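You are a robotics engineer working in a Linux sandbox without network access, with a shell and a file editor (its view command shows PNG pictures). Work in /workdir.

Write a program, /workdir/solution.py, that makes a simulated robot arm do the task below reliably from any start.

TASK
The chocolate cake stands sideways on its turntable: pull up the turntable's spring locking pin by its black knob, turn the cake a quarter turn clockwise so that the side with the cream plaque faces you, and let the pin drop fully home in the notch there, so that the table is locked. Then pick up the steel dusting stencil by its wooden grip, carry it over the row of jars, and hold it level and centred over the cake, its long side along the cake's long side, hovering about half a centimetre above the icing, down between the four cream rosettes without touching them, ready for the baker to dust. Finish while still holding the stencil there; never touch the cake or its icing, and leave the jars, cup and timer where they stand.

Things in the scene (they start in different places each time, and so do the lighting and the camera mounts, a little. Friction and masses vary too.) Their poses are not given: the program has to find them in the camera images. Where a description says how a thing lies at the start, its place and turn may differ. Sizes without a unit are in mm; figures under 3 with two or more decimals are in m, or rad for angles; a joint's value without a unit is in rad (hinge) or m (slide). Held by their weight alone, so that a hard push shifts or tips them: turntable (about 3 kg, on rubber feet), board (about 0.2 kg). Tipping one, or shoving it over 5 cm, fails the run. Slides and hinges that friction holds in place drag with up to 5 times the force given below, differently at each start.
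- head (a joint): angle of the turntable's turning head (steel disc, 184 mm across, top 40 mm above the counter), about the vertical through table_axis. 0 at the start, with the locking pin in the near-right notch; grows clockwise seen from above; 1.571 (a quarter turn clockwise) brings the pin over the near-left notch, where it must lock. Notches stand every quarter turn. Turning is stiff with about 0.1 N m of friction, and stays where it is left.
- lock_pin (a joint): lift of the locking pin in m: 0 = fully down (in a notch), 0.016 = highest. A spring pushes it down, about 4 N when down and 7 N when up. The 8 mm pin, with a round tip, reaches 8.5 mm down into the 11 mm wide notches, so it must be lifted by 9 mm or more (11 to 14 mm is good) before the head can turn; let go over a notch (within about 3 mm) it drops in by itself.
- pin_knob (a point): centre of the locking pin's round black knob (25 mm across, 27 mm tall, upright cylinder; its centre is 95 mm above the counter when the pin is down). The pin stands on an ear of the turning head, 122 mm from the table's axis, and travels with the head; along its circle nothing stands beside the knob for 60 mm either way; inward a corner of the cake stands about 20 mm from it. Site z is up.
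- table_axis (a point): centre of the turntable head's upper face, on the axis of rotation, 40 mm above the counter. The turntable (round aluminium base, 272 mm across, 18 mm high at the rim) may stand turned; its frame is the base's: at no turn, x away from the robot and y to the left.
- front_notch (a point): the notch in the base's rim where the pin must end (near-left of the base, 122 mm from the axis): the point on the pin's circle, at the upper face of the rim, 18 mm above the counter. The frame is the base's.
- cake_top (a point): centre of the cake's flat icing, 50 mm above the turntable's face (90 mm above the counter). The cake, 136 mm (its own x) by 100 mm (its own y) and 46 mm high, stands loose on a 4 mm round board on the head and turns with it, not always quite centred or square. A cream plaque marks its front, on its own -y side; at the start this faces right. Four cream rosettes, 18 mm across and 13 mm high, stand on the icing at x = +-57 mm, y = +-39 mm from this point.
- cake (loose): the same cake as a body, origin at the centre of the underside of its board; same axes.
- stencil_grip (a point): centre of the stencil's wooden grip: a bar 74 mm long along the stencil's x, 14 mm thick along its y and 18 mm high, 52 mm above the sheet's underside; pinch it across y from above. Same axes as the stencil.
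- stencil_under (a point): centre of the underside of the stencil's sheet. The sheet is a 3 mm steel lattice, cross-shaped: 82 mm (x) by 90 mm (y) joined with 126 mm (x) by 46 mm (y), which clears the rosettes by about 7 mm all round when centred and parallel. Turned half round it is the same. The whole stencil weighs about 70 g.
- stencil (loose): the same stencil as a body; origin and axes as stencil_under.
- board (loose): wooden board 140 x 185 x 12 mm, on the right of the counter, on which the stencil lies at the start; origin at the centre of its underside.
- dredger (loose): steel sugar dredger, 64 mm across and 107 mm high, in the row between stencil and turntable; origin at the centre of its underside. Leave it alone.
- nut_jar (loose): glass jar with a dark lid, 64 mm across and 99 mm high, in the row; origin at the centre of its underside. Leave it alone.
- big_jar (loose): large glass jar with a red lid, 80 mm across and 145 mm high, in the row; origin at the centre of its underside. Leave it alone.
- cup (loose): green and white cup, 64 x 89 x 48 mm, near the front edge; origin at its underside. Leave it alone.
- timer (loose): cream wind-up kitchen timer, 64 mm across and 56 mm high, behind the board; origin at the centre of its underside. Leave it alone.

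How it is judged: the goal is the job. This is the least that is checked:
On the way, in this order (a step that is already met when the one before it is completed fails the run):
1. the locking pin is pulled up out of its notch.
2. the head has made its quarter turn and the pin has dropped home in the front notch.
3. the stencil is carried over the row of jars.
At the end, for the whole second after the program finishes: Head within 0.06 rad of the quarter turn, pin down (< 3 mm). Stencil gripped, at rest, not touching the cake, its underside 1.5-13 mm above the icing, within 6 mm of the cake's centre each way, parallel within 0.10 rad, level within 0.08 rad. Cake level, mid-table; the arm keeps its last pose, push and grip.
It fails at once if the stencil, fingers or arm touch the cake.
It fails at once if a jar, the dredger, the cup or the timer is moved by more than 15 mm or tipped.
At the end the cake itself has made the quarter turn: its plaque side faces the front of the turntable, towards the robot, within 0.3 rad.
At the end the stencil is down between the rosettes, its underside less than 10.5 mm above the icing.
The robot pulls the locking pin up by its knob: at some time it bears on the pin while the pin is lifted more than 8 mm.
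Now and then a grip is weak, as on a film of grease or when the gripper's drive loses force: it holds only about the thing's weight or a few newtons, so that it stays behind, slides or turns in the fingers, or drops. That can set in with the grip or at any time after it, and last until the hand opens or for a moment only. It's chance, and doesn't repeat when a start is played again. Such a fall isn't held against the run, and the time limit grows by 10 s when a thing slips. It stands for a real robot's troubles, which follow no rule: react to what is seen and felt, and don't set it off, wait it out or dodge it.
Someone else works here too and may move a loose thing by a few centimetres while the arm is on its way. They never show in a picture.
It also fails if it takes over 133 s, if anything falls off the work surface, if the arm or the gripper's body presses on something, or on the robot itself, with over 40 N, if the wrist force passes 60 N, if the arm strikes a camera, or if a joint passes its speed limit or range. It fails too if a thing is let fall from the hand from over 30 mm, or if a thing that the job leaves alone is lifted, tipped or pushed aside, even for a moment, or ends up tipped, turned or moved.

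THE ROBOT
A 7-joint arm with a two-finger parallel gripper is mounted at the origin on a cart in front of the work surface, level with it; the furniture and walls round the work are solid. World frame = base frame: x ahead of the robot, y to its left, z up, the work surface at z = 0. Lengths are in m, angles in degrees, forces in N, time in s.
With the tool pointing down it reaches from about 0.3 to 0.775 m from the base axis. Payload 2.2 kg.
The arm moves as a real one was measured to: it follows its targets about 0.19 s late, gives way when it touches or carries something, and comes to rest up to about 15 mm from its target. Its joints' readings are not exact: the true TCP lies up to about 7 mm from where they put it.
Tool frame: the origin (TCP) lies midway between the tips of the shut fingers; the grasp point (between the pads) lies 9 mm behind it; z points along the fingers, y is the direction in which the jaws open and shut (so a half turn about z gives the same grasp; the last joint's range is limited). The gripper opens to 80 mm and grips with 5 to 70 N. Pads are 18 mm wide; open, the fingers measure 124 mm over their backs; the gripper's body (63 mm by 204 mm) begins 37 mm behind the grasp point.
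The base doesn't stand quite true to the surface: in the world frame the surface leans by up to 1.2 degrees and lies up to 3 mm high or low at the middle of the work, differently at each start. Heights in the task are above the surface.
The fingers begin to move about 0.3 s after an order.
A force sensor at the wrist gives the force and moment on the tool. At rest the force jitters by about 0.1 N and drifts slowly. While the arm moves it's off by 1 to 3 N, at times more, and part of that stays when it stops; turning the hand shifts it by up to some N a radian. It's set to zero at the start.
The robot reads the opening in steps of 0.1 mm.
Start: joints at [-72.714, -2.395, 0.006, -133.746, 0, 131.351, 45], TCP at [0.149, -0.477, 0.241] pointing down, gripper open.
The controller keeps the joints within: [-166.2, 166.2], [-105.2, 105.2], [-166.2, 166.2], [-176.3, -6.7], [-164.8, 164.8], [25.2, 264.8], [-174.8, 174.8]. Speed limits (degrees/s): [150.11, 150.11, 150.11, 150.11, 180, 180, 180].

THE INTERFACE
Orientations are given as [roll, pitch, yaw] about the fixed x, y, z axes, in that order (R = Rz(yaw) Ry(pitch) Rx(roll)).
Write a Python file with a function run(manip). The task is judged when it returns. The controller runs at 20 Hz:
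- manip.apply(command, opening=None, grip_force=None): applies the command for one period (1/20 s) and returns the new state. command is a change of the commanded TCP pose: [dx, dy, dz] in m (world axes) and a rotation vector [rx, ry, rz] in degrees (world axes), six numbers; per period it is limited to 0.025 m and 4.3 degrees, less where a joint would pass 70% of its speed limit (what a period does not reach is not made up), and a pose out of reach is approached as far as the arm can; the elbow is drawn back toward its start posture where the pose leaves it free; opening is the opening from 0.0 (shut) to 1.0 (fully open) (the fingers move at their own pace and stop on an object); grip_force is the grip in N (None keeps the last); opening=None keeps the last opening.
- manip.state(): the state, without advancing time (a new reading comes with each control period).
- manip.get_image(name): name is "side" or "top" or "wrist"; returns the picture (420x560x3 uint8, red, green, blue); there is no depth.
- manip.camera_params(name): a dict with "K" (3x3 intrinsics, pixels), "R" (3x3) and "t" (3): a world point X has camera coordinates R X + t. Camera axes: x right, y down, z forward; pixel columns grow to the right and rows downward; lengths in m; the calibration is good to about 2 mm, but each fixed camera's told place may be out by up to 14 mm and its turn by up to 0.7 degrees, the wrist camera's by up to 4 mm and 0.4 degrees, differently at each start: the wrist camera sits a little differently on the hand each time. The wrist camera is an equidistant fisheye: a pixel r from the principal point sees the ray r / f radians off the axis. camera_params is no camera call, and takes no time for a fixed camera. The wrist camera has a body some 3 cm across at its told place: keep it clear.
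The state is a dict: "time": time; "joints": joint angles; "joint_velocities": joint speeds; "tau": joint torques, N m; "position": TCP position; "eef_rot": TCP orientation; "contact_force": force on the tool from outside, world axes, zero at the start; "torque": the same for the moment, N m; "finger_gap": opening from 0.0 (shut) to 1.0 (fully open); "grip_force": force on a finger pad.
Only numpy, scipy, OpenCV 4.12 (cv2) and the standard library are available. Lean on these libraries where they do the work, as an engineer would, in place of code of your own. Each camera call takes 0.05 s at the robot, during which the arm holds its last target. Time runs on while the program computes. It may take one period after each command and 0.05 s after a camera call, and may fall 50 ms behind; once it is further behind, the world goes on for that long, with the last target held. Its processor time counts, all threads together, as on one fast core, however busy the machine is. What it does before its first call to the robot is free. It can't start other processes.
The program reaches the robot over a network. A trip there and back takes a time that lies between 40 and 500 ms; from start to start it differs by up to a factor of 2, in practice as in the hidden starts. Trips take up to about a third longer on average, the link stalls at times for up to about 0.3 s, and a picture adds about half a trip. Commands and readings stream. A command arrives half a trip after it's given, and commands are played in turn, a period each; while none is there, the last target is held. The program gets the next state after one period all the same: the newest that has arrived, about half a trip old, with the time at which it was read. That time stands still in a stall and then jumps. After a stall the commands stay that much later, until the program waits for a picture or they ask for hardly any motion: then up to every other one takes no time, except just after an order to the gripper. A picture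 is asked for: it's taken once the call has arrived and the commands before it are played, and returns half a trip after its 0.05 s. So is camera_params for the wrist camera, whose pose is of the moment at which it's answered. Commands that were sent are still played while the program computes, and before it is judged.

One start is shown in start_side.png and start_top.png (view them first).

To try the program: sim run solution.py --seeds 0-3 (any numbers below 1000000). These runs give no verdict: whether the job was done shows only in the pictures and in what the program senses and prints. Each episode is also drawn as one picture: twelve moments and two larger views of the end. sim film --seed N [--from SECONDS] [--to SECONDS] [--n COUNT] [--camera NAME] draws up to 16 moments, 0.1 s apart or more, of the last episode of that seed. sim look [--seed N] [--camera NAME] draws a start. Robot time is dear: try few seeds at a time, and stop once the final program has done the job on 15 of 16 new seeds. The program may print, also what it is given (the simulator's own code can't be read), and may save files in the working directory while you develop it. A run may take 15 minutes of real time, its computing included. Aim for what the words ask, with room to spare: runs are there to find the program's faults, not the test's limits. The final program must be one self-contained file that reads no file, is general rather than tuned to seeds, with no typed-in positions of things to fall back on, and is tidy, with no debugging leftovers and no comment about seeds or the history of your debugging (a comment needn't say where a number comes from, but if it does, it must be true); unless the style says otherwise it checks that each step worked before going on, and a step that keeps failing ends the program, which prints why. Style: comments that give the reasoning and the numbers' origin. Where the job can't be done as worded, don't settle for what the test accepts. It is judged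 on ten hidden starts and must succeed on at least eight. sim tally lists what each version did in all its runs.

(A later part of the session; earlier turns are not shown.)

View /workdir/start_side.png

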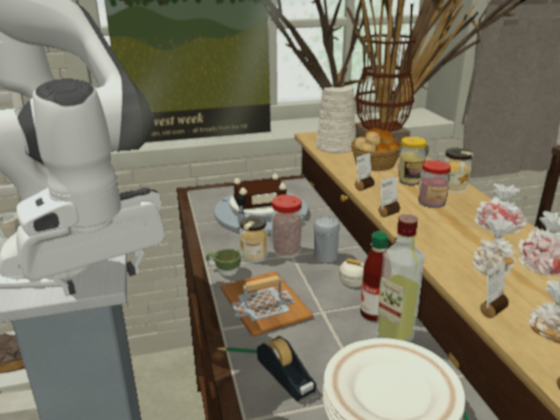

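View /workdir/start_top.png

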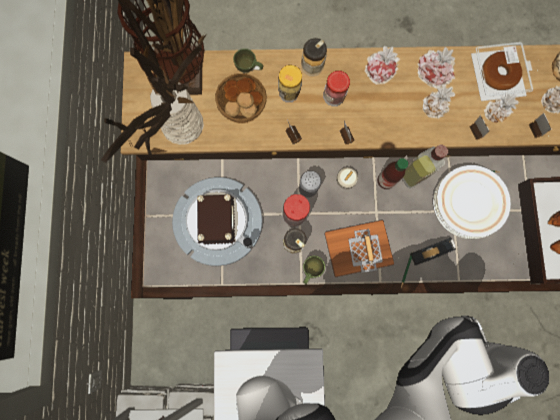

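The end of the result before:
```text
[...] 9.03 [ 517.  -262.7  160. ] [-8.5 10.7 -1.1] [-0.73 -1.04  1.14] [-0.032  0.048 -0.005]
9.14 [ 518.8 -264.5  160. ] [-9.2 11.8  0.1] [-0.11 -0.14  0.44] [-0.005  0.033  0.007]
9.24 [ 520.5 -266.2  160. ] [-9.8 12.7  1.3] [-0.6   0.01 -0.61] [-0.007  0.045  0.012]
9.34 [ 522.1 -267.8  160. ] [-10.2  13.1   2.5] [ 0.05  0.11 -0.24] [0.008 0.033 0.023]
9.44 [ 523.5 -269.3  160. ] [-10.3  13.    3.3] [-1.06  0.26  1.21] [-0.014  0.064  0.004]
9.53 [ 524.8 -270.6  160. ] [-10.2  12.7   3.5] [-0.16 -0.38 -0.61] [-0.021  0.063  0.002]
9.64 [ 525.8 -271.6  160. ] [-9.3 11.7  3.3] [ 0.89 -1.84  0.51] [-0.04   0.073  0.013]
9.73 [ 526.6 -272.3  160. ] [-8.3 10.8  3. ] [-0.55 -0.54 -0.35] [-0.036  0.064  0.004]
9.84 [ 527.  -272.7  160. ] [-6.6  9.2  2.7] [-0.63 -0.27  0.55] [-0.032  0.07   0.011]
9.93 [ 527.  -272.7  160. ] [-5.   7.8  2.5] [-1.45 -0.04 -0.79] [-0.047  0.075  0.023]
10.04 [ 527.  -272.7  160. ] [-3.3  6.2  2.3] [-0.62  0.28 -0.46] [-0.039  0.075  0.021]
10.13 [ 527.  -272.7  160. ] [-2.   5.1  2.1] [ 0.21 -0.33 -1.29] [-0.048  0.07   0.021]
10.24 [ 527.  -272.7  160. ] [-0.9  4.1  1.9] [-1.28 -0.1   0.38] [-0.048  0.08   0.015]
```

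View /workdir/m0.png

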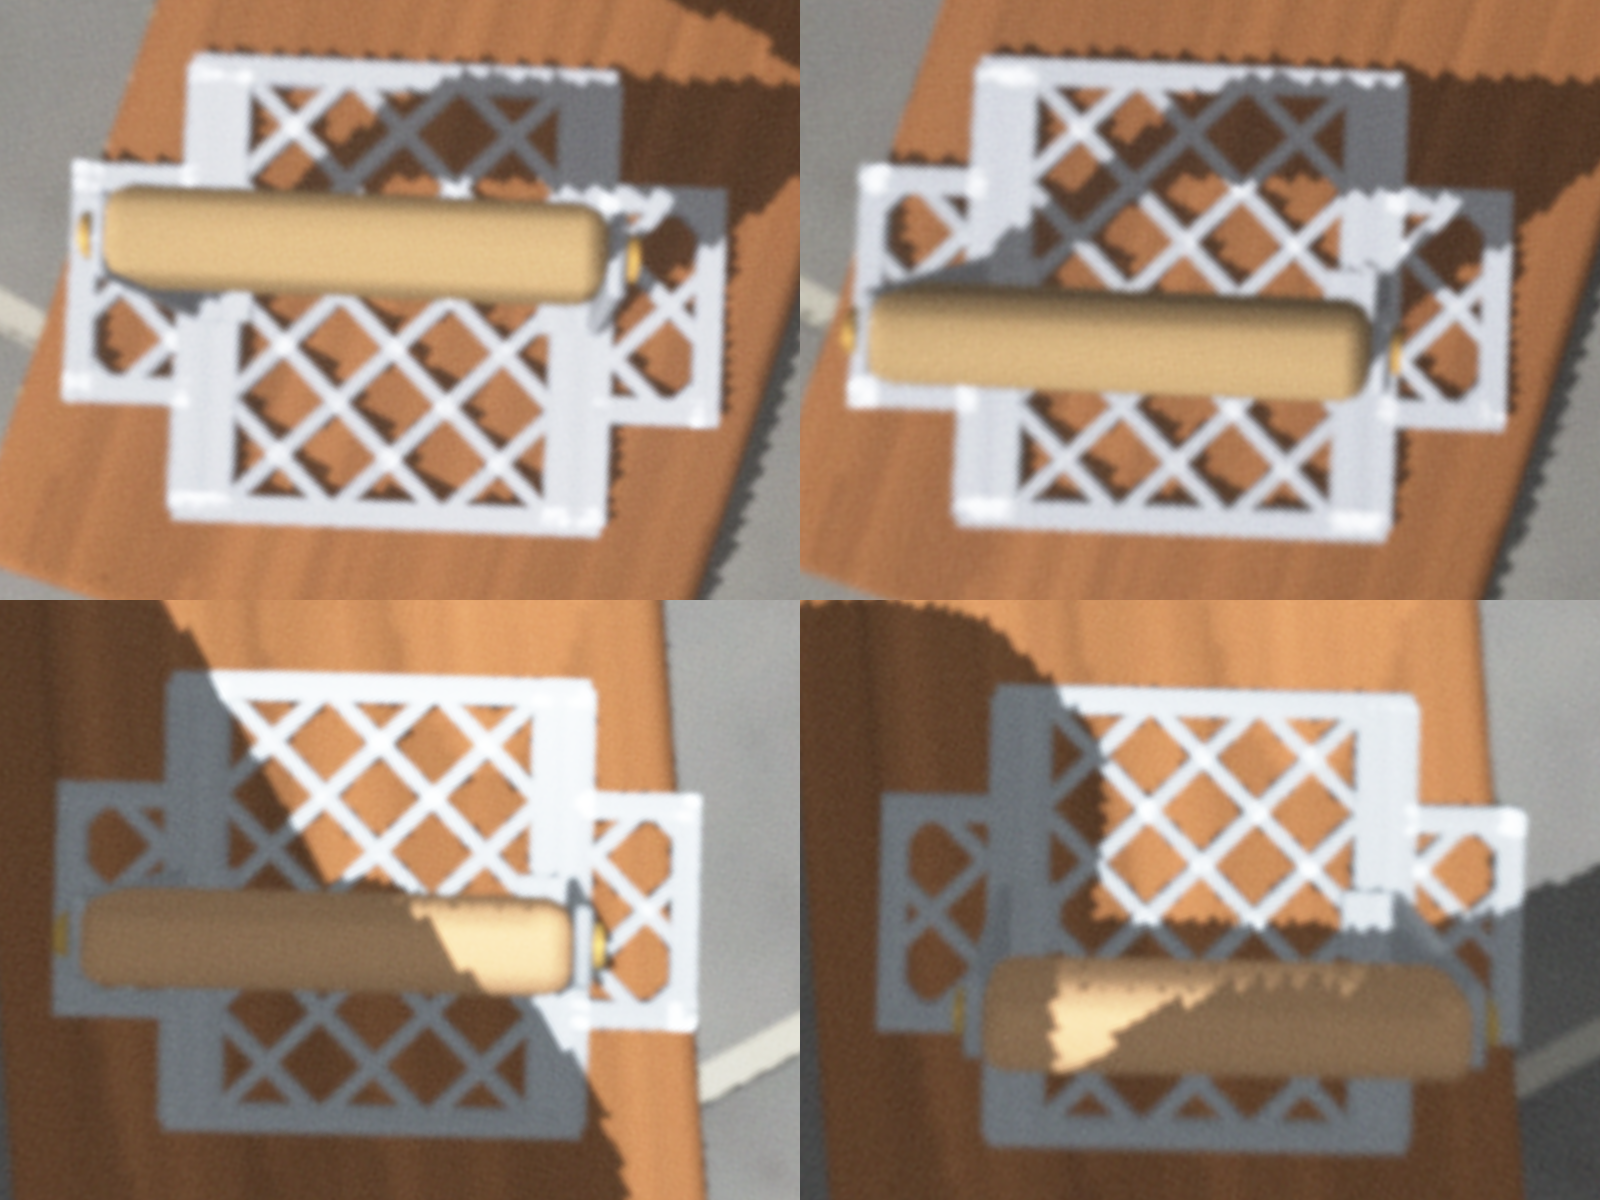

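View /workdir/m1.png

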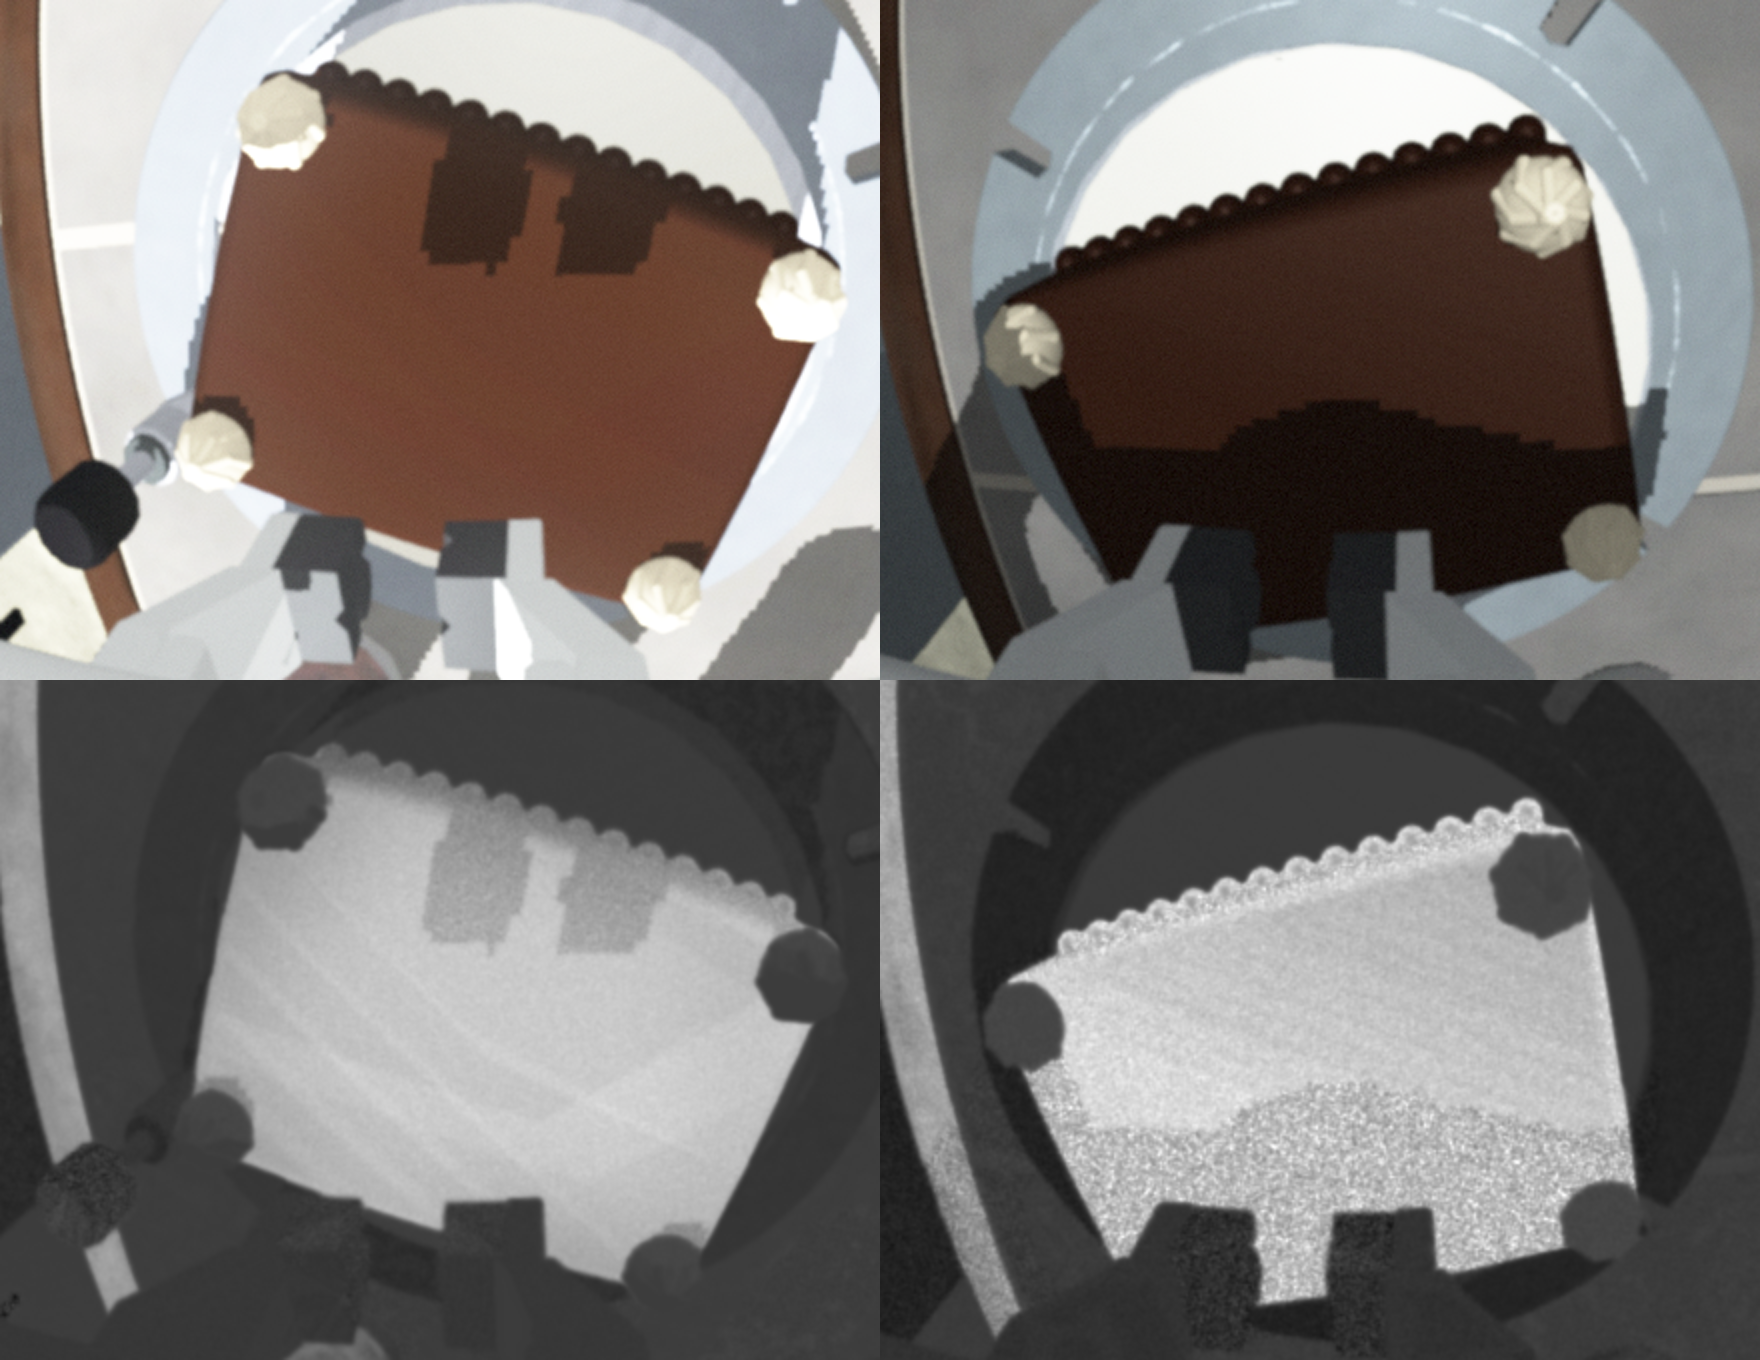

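```bash
cd /workdir; cat > part1.py <<'E'
"""Turn the cake a quarter turn, lock the turntable, and hold the stencil over the icing.

The top camera (3 mm a pixel, up to 14 mm out) only says where to look. Poses come from fitting
edge models to wrist pictures. The last step needs about 2 mm, while the joint readings and the
wrist camera's mount are out by up to 7 and 4 mm; so stencil and cake are measured in the same
picture, where these errors cancel, and the hand is moved by the difference.

Lengths are in m and angles in degrees. Sizes come from the task's description unless a comment
says otherwise; speeds, tolerances and thresholds are design choices.
"""
from collections import namedtuple

import cv2
import numpy as np
from scipy.ndimage import gaussian_filter1d, map_coordinates
from scipy.optimize import least_squares
from scipy.spatial.transform import Rotation

cv2.setNumThreads(1)  # processor time is charged for all threads together

MM = 1e-3
UP = np.array([0.0, 0.0, 1.0])

ICING_Z = 90 * MM
CAKE_HALF = np.array([68, 50]) * MM
ROSETTES = np.array([[57, 39], [57, -39], [-57, 39], [-57, -39]]) * MM
ROSETTE_RADIUS = 9 * MM
ROSETTE_WAIST = 3 * MM  # height of a rosette's outline above the icing, fitted to wrist pictures
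CAKE_ROUNDING = 4 * MM  # radius of the cake's upper edges, fitted to wrist pictures
RIM_RADIUS, RIM_Z = 136 * MM, 18 * MM
PIN_CIRCLE = 122 * MM
KNOB_RADIUS, KNOB_HALF_HEIGHT, KNOB_Z = 12.5 * MM, 13.5 * MM, 95 * MM
BOARD_Z = 12 * MM
SHEET = 3 * MM
GRIP_Z, GRIP_WIDTH = 52 * MM, 14 * MM
JAR_RADIUS, JAR_Z = 40 * MM, 145 * MM  # the big jar, the tallest thing in the row
FULL_OPENING = 80 * MM
PAD_DEPTH = 9 * MM  # from the TCP back to the middle of the pads
HAND_HALF = np.array([31.5, 102]) * MM


class StepFailed(Exception):
    """A step did not do what it should; the message says why."""


# ---------------------------------------------------------------------------------- geometry

class Pose(namedtuple("Pose", "rot pos")):
    """A rigid transform; a @ b applies b first."""

    def __matmul__(self, other):
        return Pose(self.rot * other.rot, self.apply(other.pos))

    def apply(self, points):
        return np.asarray(points) @ self.rot.as_matrix().T + self.pos

    def inv(self):
        return Pose(self.rot.inv(), -self.rot.inv().apply(self.pos))

    def shifted(self, offset):
        return Pose(self.rot, self.pos + offset)

    def at_height(self, z):
        return Pose(self.rot, np.r_[self.pos[:2], z])

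    @property
    def yaw(self):
        return bearing(self.rot.apply([1, 0, 0]))

    @property
    def tilt(self):
        return np.degrees(np.arccos(np.clip(self.rot.apply(UP)[2], -1, 1)))

    @property
    def angle(self):
        return np.degrees(self.rot.magnitude())


def flat(pos, yaw=0.0):
    return Pose(Rotation.from_euler("z", yaw, degrees=True), np.array(pos, float))


def pointing_down(pos, yaw):
    return Pose(Rotation.from_euler("xyz", [180, 0, yaw], degrees=True), np.array(pos, float))


def turn_about(centre, angle):
    return flat(centre, angle) @ flat(-centre)


def bearing(vector):
    return np.degrees(np.arctan2(vector[1], vector[0]))


def heading(angle):
    a = np.radians(angle)
    return np.stack([np.cos(a), np.sin(a), 0 * a], axis=-1)


def wrap(angle, period=360):
    return (angle + period / 2) % period - period / 2


def unit(vectors):
    return vectors / np.linalg.norm(vectors, axis=-1, keepdims=True)


def behind_boxes(points, eye, pose, boxes):
    """Which points the boxes (corner pairs in mm, in the frame `pose`) hide from `eye`."""
    local = pose.inv()
    start = local.apply(eye)
    sight = local.apply(points) - start + 1e-12
    hidden = np.zeros(len(points), bool)
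    for box in np.array(boxes) * MM:
        crossings = (box[:, None] - start) / sight
        enter, leave = crossings.min(0).max(1), crossings.max(0).min(1)
        hidden |= (enter < leave) & (enter < 1) & (leave > 0)
    return hidden


# ------------------------------------------------------------------------------------ vision

class Shot:
    """A picture with its camera's pose. A wrist picture also has the hand's pose and opening."""

    def __init__(self, image, intrinsics, camera, hand=None, gap=None):
        self.rgb = image.astype(np.float32)
        # Blue parts steel and cream best from wood and chocolate.
        self.blue = np.ascontiguousarray(self.rgb[..., 2])
        self.K, self.camera, self.hand, self.gap = np.array(intrinsics), camera, hand, gap
        self.eye = camera.pos
        self.to_camera = camera.inv()

    def project(self, points):
        p = self.to_camera.apply(points)
        if self.hand is None:
            scale = 1 / p[..., 2]
        else:  # equidistant fisheye
            r = np.hypot(p[..., 0], p[..., 1]) + 1e-12
            scale = np.arctan2(r, p[..., 2]) / r
        return p[..., :2] * scale[..., None] * np.diag(self.K)[:2] + self.K[:2, 2]

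    def sees(self, points):
        """Which points are inside this wrist picture and not behind the fingers or the hand."""
        pixels = self.project(points)
        inside = np.all((pixels > 4) & (pixels < np.array(self.blue.shape[::-1]) - 5), axis=1)
        g = self.gap / 2 / MM
        boxes = [[[-36, -106, -110], [36, 106, -33]]]  # all padded for the mount's error
        for side in (1, -1):
            boxes += [[[-12, side * (g - 3), -22], [12, side * (g + 16), 3]],
                      [[-14, side * (g - 3), -50], [14, side * (g + 27), -16]]]
        return inside & ~behind_boxes(points, self.eye, self.hand, boxes)

    def plan_view(self, channel, centre, half, step):
        """The picture laid onto the level plane through `centre`, and each cell's position."""
        x, y = np.meshgrid(*(np.arange(-h, h, step) for h in half))
        grid = np.stack([x, y, 0 * x], axis=-1) + centre
        pixels = self.project(grid).astype(np.float32)
        view = cv2.remap(channel, pixels, None, cv2.INTER_LINEAR, borderMode=cv2.BORDER_REPLICATE)
        return view, grid


def search(shot, pattern, centre, half, yaws, step, detail):
    """Best level pose of a flat pattern within `half` of `centre`, and its correlation.

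    Log brightness, less its blur over `detail`, is much the same in light and in shadow.
    """
    def band_pass(image):
        return cv2.GaussianBlur(image, (0, 0), 0.8) - cv2.GaussianBlur(image, (0, 0), detail / step)

    n = int(85 * MM / step)  # the cake and the stencil both fit in this radius
    view, grid = shot.plan_view(np.log(shot.blue + 10), centre, np.add(half, n * step), step)
    view = band_pass(view)
    fine = (np.arange(3 * (2 * n + 1)) - (3 * n + 1)) * step / 3
    drawn = pattern(*np.meshgrid(fine, fine)).astype(np.float32)
    template = band_pass(cv2.resize(drawn, (2 * n + 1,) * 2, interpolation=cv2.INTER_AREA))
    found = []
    for yaw in yaws:
        turned = cv2.warpAffine(template, cv2.getRotationMatrix2D((n, n), -float(yaw), 1),
                                template.shape)
        scores = cv2.matchTemplate(view, turned, cv2.TM_CCOEFF_NORMED)
        _, score, _, (column, row) = cv2.minMaxLoc(scores)
        found.append((flat(grid[row + n, column + n], yaw), score))
    return max(found, key=lambda match: match[1])


def fit_edges(shot, channel, model, guess, spread, reaches, occluder=None):
    """Refine a pose until the model's edges lie on the picture's.

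    model(eye) gives, for a camera at `eye` in the model's frame, the edge points, the edges'
    directions, and the directions from bright to dark. `spread` is how far the guess may be out
    (x, y, z in mm, then turns in degrees, in its own axes). Each of `reaches` is one pass, which
    looks that many pixels to either side. `occluder` is a (pose, boxes) in front of the model.
    Returns the pose and the share of the visible edge points that the picture confirms.
    """
    scale = np.array(spread) * np.repeat([MM, np.pi / 180], 3)

    def posed(x):
        return guess @ Pose(Rotation.from_rotvec(x[3:6] * scale[3:]), x[:3] * scale[:3])

    x = np.zeros(7)  # the seventh: the pixels by which bright things look swollen
    for reach in reaches:
        pose = posed(x)
        points, along, darkward = model(pose.inv().apply(shot.eye))
        visible = shot.sees(pose.apply(points))
        if occluder:
            visible &= ~behind_boxes(pose.apply(points), shot.eye, *occluder)
        if visible.sum() < 15:
            return guess, 0.0
        points, along, darkward = points[visible], along[visible], darkward[visible]
        pixels = shot.project(pose.apply(points))
        tangent = unit(shot.project(pose.apply(points + 0.1 * MM * along)) - pixels)
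        normal = tangent[:, ::-1] * [1, -1]
        outward = shot.project(pose.apply(points + 0.1 * MM * darkward)) - pixels
        normal *= np.sign(np.sum(normal * outward, axis=1))[:, None]

        offsets = np.arange(-reach - 2, reach + 2.1, 0.25)
        probes = pixels[:, None] + offsets[:, None] * normal[:, None]
        profiles = map_coordinates(channel, [probes[..., 1], probes[..., 0]], order=1,
                                   mode="nearest")
        fall = -4 * gaussian_filter1d(profiles, 3, axis=1, order=1)[:, 8:-8]  # levels a pixel
        peak = fall.argmax(axis=1)
        clear = (fall.max(axis=1) > 2.5) & (peak > 0) & (peak < fall.shape[1] - 1)
        edges = pixels + offsets[8 + peak, None] * normal

        def misses(x):
            return np.sum((shot.project(posed(x).apply(points)) - edges) * normal, axis=1) + x[6]

        def residuals(x):
            # A Cauchy loss on the edges alone: shadows give false ones, but the prior must hold.
            width = max(0.7, reach / 4)
            r = misses(x)[clear] / width
            return np.r_[width * np.sign(r) * np.sqrt(np.log1p(r * r)), x]

        x = least_squares(residuals, x, max_nfev=10, ftol=1e-3).x
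    return posed(x), np.mean(clear & (np.abs(misses(x)) < 1.5))


def cake_pattern(x, y):
    """The cake from above: dark icing with pale rosettes, on a pale ground."""
    icing = (np.abs(x) < CAKE_HALF[0]) & (np.abs(y) < CAKE_HALF[1])
    cream = np.hypot(np.abs(x) - ROSETTES[0, 0], np.abs(y) - ROSETTES[0, 1]) < ROSETTE_RADIUS
    return ~icing | cream


def cake_edges(eye):
    """The rosettes' outlines against the icing and the icing's outline, about cake_top."""
    parts = []
    for centre in ROSETTES:
        out = heading(bearing(-centre) + np.linspace(-115, 115, 30))
        points = np.r_[centre, ROSETTE_WAIST] + ROSETTE_RADIUS * out
        parts.append((points, np.cross(UP, out), out))
    for out in np.round(heading(np.arange(0, 360, 90))):
        along = np.cross(UP, out)
        depth, length = np.abs(out[:2]) @ CAKE_HALF, np.abs(along[:2]) @ CAKE_HALF
        core = (depth - CAKE_ROUNDING) * out - CAKE_ROUNDING * UP
        slope = (depth - eye @ out) / eye[2]
        if slope < 0.16:  # seen more steeply, the beads round the cake's foot make the outline
            continue
        s = np.arange(-length + 22 * MM, length - 22 * MM, 2 * MM)  # between the rosettes
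        if out[1] < 0 and slope < 0.4:  # here the plaque shows past the edge
            s = s[np.abs(s) > 38 * MM]
        grazing = unit(out + slope * UP)
        points = core + CAKE_ROUNDING * grazing + s[:, None] * along
        parts.append((points, np.tile(along, (len(s), 1)), np.tile(-grazing, (len(s), 1))))
    return [np.vstack(column) for column in zip(*parts)]


def rim_edges(_eye):
    """The upper edge of the turntable's base, about its centre."""
    out = heading(np.arange(0, 360, 2))
    return RIM_RADIUS * out, np.cross(UP, out), out


def knob_edges(eye):
    """The knob's outline about its centre: far half of the top, near half of the foot, sides."""
    away = bearing(-eye)
    arc = heading(away + np.linspace(-80, 80, 17))
    top = KNOB_RADIUS * arc + (KNOB_HALF_HEIGHT - 2 * MM) * UP  # allowing for rounded ends
    parts = [(top, np.cross(UP, arc), -arc), (-top, np.cross(UP, arc), arc)]
    for side in heading(away + np.array([90, -90])):
        points = KNOB_RADIUS * side + np.linspace(-9, 9, 5)[:, None] * MM * UP
        parts.append((points, np.tile(UP, (5, 1)), np.tile(-side, (5, 1))))
    return [np.vstack(column) for column in zip(*parts)]


def stencil_pattern(x, y):
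    """Where the sheet is steel. Border, strips and lattice were measured in wrist pictures."""
    x, y = np.abs(x) / MM, np.abs(y) / MM
    outline = (x < 41) & (y < 45) | (x < 63) & (y < 23)
    windows = (x < 30.5) & (y < 41) | (x > 41) & (x < 59) & (y < 19)
    bars = [np.abs(d / np.sqrt(2) % 15 - 7.5) < 1.2 for d in (x + y, x - y)]
    return outline & (~windows | bars[0] | bars[1])


def trace_stencil():
    """Points every 2 to 3 mm on the straight edges of the sheet, with their outward normals."""
    ticks = np.arange(-700, 700) * 0.1 * MM + 0.05 * MM
    steel = stencil_pattern(*np.meshgrid(ticks, ticks)).astype(np.uint8)
    contours, _ = cv2.findContours(steel, cv2.RETR_LIST, cv2.CHAIN_APPROX_NONE)
    column, row = np.vstack(contours)[::20, 0].T
    dy, dx = np.gradient(cv2.GaussianBlur(steel.astype(np.float32), (0, 0), 8))
    facing = bearing([-dx[row, column], -dy[row, column]])
    straight = np.abs(wrap(facing, 45)) < 2
    points = np.c_[ticks[column], ticks[row], 0 * row]
    return points[straight], heading(facing[straight])


SHEET_POINTS, SHEET_NORMALS = trace_stencil()
# What the stencil hides, as padded boxes in mm: the grip and its two posts, then the sheet.
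HANDLE_BOXES = [[[-43, -9, 41], [43, 9, 63]], [[29, -9, 0], [43, 9, 60]],
                [[-43, -9, 0], [-29, 9, 60]]]
STENCIL_BOXES = HANDLE_BOXES + [[[-43, -47, 0], [43, 47, 3]], [[-65, -25, 0], [65, 25, 3]]]


def stencil_edges(eye):
    """The sheet's edges about stencil_under; where a cut face shows, its foot is the outline."""
    face_hidden = np.sum((eye - SHEET_POINTS) * SHEET_NORMALS, axis=1) < 0
    points = SHEET_POINTS + SHEET * face_hidden[:, None] * UP
    free = ~behind_boxes(points, eye, flat([0, 0, 0]), HANDLE_BOXES)
    return points[free], np.cross(UP, SHEET_NORMALS[free]), SHEET_NORMALS[free]


E
cat > t1.py <<'E'
from part1 import *
import pickle,glob,time,shutil
def cam(c): return Pose(Rotation.from_matrix(c['R']),c['t']).inv()
def mk(s): return Shot(s[0],s[1]['K'],cam(s[1]),Pose(Rotation.from_euler('xyz',s[2]['eef_rot'],degrees=True),s[2]['position']),s[2]['finger_gap']*.08)
def fm(p): return f"{(p.pos*1e3).round(1)} {p.rot.as_euler('zyx',degrees=True).round(2)}"
def draw(sh,items,k=2):
    im=cv2.resize(sh.rgb[...,::-1].astype(np.uint8),None,fx=k,fy=k,interpolation=cv2.INTER_CUBIC)
    for m,p in items:
        P=p.apply(m(p.inv().apply(sh.eye))[0]);P=P[sh.sees(P)]
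        for u in (sh.project(P)+.5)*k-.5: cv2.circle(im,tuple(np.round(u).astype(int).tolist()),1 if k>1 else 0,(0,255,0),-1)
    return im
if __name__=='__main__':
  for s,i in zip((2,0,1,3,4,5),range(4,10)): shutil.copy(f'pics/look_{i}.png',f'tops/{s}.png')
  D=[pickle.load(open(f,'rb')) for f in sorted(glob.glob('data/probe*'))]
  tc=D[1]['top'][1]
  for i in range(30):
    sh=Shot(cv2.imread(f'tops/{i}.png')[...,::-1],tc['K'],cam(tc));t=time.process_time()
    c,a=search(sh,cake_pattern,[.54,0,.09],[.2,.5],range(-60,61,6),3*MM,20*MM)
    s,b=search(sh,stencil_pattern,[.54,0,.015],[.2,.5],range(0,180,5),2.5*MM,12*MM)
    print(i,fm(c),round(a,2),fm(s),round(b,2),round(time.process_time()-t,2))
  O=[]
  for d in D:
    print(d['shots'][0][1]['K'])
    for i in (1,2,3):
        sh=mk(d['shots'][i]);t=time.process_time()
        s,b=search(sh,stencil_pattern,np.r_[sh.hand.pos[:2],.015],[.12,.12],range(0,180,4),2*MM,12*MM)
        p,q=fit_edges(sh,sh.blue,stencil_edges,s,[5,5,10,2,2,4],[6,4,2,2])
        print('st',fm(s),round(b,2),fm(p),round(q,2),round(time.process_time()-t,2))
        if i==3:O.append(draw(sh,[(stencil_edges,p)])[:600,200:850])
    for i in (4,6,7,8,5):
        sh=mk(d['shots'][i]);t=time.process_time()
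        s,b=search(sh,cake_pattern,np.r_[sh.hand.pos[:2],.09],[.12,.12],range(-60,61,4),2*MM,20*MM) if i!=5 else (p,0)
        p,q=fit_edges(sh,sh.blue,cake_edges,s,[5,5,10,1,1,4],[12,6,3,3])
        tint=cv2.GaussianBlur(400*np.log((sh.blue+10)/(sh.rgb[...,0]+10)),(0,0),1)
        r,rq=fit_edges(sh,tint,rim_edges,p@flat([0,0,-.072]),[5,5,3,.5,.5,.01],[12,6,3])
        best=max((fit_edges(sh,sh.blue,knob_edges,r@flat(heading(a)*.122+.077*UP),[5,5,.01,.01,.01,.01],[10,5,3]) for a in (-140,-135,-130)),key=lambda k:k[1])
        print('ck',i,round(b,2),fm(p),round(q,2),'rim',(p.inv().apply(r.pos)*1e3).round(1),round(rq,2),'knob',(p.inv().apply(best[0].pos)*1e3).round(1),round(best[1],2),np.linalg.norm(r.inv().apply(best[0].pos)[:2]).round(4),round(time.process_time()-t,2))
        if i in(4,8):O.append(draw(sh,[(cake_edges,p),(rim_edges,r),(knob_edges,best[0])])[(i-4)*35:600+(i-4)*35,200:850])
  cv2.imwrite('m0.png',np.vstack([np.hstack(O[:3]),np.hstack(O[3:])]))
E
python3 t1.py
```

View /workdir/m0.png

```text
0 [520. 202.  90.] [12.  0. -0.] 0.64 [ 540. -275.   15.] [150.   0.  -0.] 0.73 0.13
1 [556. 238.  90.] [ 0.  0. -0.] 0.7 [ 490. -250.   15.] [ 5.  0. -0.] 0.73 0.12
2 [556. 193.  90.] [-12.   0.  -0.] 0.69 [ 527.5 -212.5   15. ] [10.  0. -0.] 0.67 0.12
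3 [559. 226.  90.] [18.  0. -0.] 0.69 [ 537.5 -267.5   15. ] [10.  0. -0.] 0.66 0.12
4 [535. 166.  90.] [-30.   0.  -0.] 0.69 [ 452.5 -225.    15. ] [ 0.  0. -0.] 0.7 0.12
5 [559. 163.  90.] [ 6.  0. -0.] 0.71 [ 500. -320.   15.] [95.  0. -0.] 0.66 0.12
6 [592. 238.  90.] [ 6.  0. -0.] 0.67 [ 497.5 -250.    15. ] [10.  0. -0.] 0.73 0.12
7 [553. 187.  90.] [-24.   0.  -0.] 0.68 [ 515.  -252.5   15. ] [170.   0.  -0.] 0.63 0.12
8 [502. 202.  90.] [24.  0. -0.] 0.68 [ 480. -265.   15.] [ 5.  0. -0.] 0.72 0.11
9 [511. 214.  90.] [24.  0. -0.] 0.67 [ 500.  -227.5   15. ] [ 5.  0. -0.] 0.65 0.12
10 [559. 241.  90.] [24.  0. -0.] 0.8 [ 610. -190.   15.] [45.  0. -0.] 0.71 0.12
11 [547. 178.  90.] [ 0.  0. -0.] 0.71 [ 447.5 -260.    15. ] [125.   0.  -0.] 0.75 0.12
12 [562. 208.  90.] [-18.   0.  -0.] 0.7 [ 487.5 -285.    15. ] [10.  0. -0.] 0.7 0.12
13 [556. 241.  90.] [ 6.  0. -0.] 0.7 [ 592.5 -212.5   15. ] [10.  0. -0.] 0.69 0.12
14 [517. 142.  90.] [30.  0. -0.] 0.8 [ 505. -260.   15.] [25.  0. -0.] 0.71 0.12
15 [559. 190.  90.] [-18.   0.  -0.] 0.72 [ 492.5 -302.5   15. ] [ 0.  0. -0.] 0.72 0.12
16 [517. 214.  90.] [30.  0. -0.] 0.72 [ 495.  -162.5   15. ] [55.  0. -0.] 0.63 0.12
17 [568. 187.  90.] [ 0.  0. -0.] 0.65 [ 502.5 -287.5   15. ] [15.  0. -0.] 0.72 0.12
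18 [505. 214.  90.] [ 6.  0. -0.] 0.74 [ 490.  -262.5   15. ] [15.  0. -0.] 0.7 0.12
19 [508. 202.  90.] [-12.   0.  -0.] 0.79 [ 482.5 -285.    15. ] [95.  0. -0.] 0.72 0.11
20 [541. 139.  90.] [-18.   0.  -0.] 0.83 [ 517.5 -267.5   15. ] [25.  0. -0.] 0.67 0.12
21 [544. 208.  90.] [-24.   0.  -0.] 0.78 [ 497.5 -222.5   15. ] [ 5.  0. -0.] 0.68 0.12
22 [556. 229.  90.] [12.  0. -0.] 0.67 [ 425. -180.   15.] [15.  0. -0.] 0.63 0.11
23 [523. 166.  90.] [ 0.  0. -0.] 0.79 [ 480. -225.   15.] [165.   0.  -0.] 0.65 0.12
24 [562. 181.  90.] [36.  0. -0.] 0.62 [ 537.5 -317.5   15. ] [165.   0.  -0.] 0.68 0.12
25 [559. 232.  90.] [24.  0. -0.] 0.76 [ 487.5 -205.    15. ] [15.  0. -0.] 0.71 0.12
26 [559. 220.  90.] [24.  0. -0.] 0.74 [ 517.5 -192.5   15. ] [175.   0.  -0.] 0.74 0.11
27 [583. 205.  90.] [ 6.  0. -0.] 0.78 [ 500.  -152.5   15. ] [25.  0. -0.] 0.69 0.12
28 [571. 163.  90.] [ 6.  0. -0.] 0.65 [ 480. -265.   15.] [20.  0. -0.] 0.75 0.12
29 [514. 142.  90.] [-12.   0.  -0.] 0.82 [ 527.5 -282.5   15. ] [75.  0. -0.] 0.73 0.12
[[344.81181139   0.         282.49032993]
 [  0.         344.81181139 208.59177935]
 [  0.           0.           1.        ]]
st [ 495.  -304.9   15. ] [28.  0. -0.] 0.69 [ 495.5 -305.2   20.2] [26.47 -0.47 -1.66] 0.99 0.08
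st [ 495.8 -304.2   15. ] [28.  0. -0.] 0.65 [ 496.9 -303.5   20.4] [26.62 -0.49 -2.  ] 0.95 0.08
st [ 495.6 -306.3   15. ] [28.  0. -0.] 0.62 [ 496.8 -303.4   20.8] [26.58 -0.06 -1.53] 0.96 0.08
ck 4 0.84 [531.3 112.3  91.9] [-19.13  -0.82  -0.39] 0.97 rim [  1.7   2.3 -71. ] 0.95 knob [-92.9 -73.9   5.5] 0.86 0.1212 0.14
ck 6 0.79 [531.3 113.2  92.2] [-19.08  -0.96  -0.58] 0.99 rim [  2.    2.4 -71.6] 0.94 knob [-93.8 -74.9   6. ] 0.88 0.1235 0.12
ck 7 0.8 [531.2 114.6  92.1] [-18.95  -0.97  -0.74] 0.87 rim [  2.1   2.3 -71.4] 0.93 knob [-91.2 -75.9   6. ] 0.0 0.122 0.08
ck 8 0.76 [531.1 114.6  92.3] [-18.95  -1.04  -0.72] 0.88 rim [  2.1   2.5 -71.6] 0.93 knob [-91.1 -75.6   6. ] 0.0 0.122 0.08
ck 5 0 [530.8 113.5  92.3] [-19.04  -1.45  -0.79] 0.84 rim [  0.3   2.2 -72.3] 0.94 knob [-92.  -74.2   4.9] 0.64 0.1199 0.11
[[344.81181139   0.         282.49032993]
 [  0.         344.81181139 208.59177935]
 [  0.           0.           1.        ]]
st [ 533.7 -280.5   15. ] [152.   0.  -0.] 0.68 [ 534.7 -280.5   16.4] [150.64  -1.12   0.55] 0.99 0.08
st [ 534.8 -279.3   15. ] [152.   0.  -0.] 0.7 [ 535.6 -278.8   16.4] [150.77  -0.91   0.85] 0.93 0.08
st [ 538.5 -281.7   15. ] [152.   0.  -0.] 0.61 [ 537.9 -280.4   16.3] [150.67  -0.39   0.52] 0.98 0.08
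ck 4 0.87 [518.6 204.   96.2] [13.8  -0.41 -0.29] 0.98 rim [ -1.9  -1.5 -70.1] 0.94 knob [-91.9 -85.    6.8] 0.82 0.1227 0.14
ck 6 0.72 [521.5 203.6  98.4] [13.87  0.03 -0.09] 0.99 rim [ -1.9  -2.6 -71.6] 0.97 knob [-95.7 -81.    5.1] 0.0 0.122 0.09
ck 7 0.63 [521.6 204.7  98.6] [13.88  0.46 -0.74] 0.87 rim [ -1.4  -1.5 -71.9] 0.96 knob [-95.7 -80.    4. ] 0.0 0.122 0.1
ck 8 0.6 [521.6 204.7  98.7] [13.84  0.5  -0.82] 0.9 rim [ -1.2  -1.3 -72.1] 0.94 knob [-95.4 -79.9   3.8] 0.0 0.122 0.09
ck 5 0 [519.1 204.2  97. ] [13.92 -0.1   0.1 ] 0.99 rim [ -2.3  -2.9 -71.2] 0.92 knob [-93.9 -86.3   5.6] 0.86 0.1238 0.1
```

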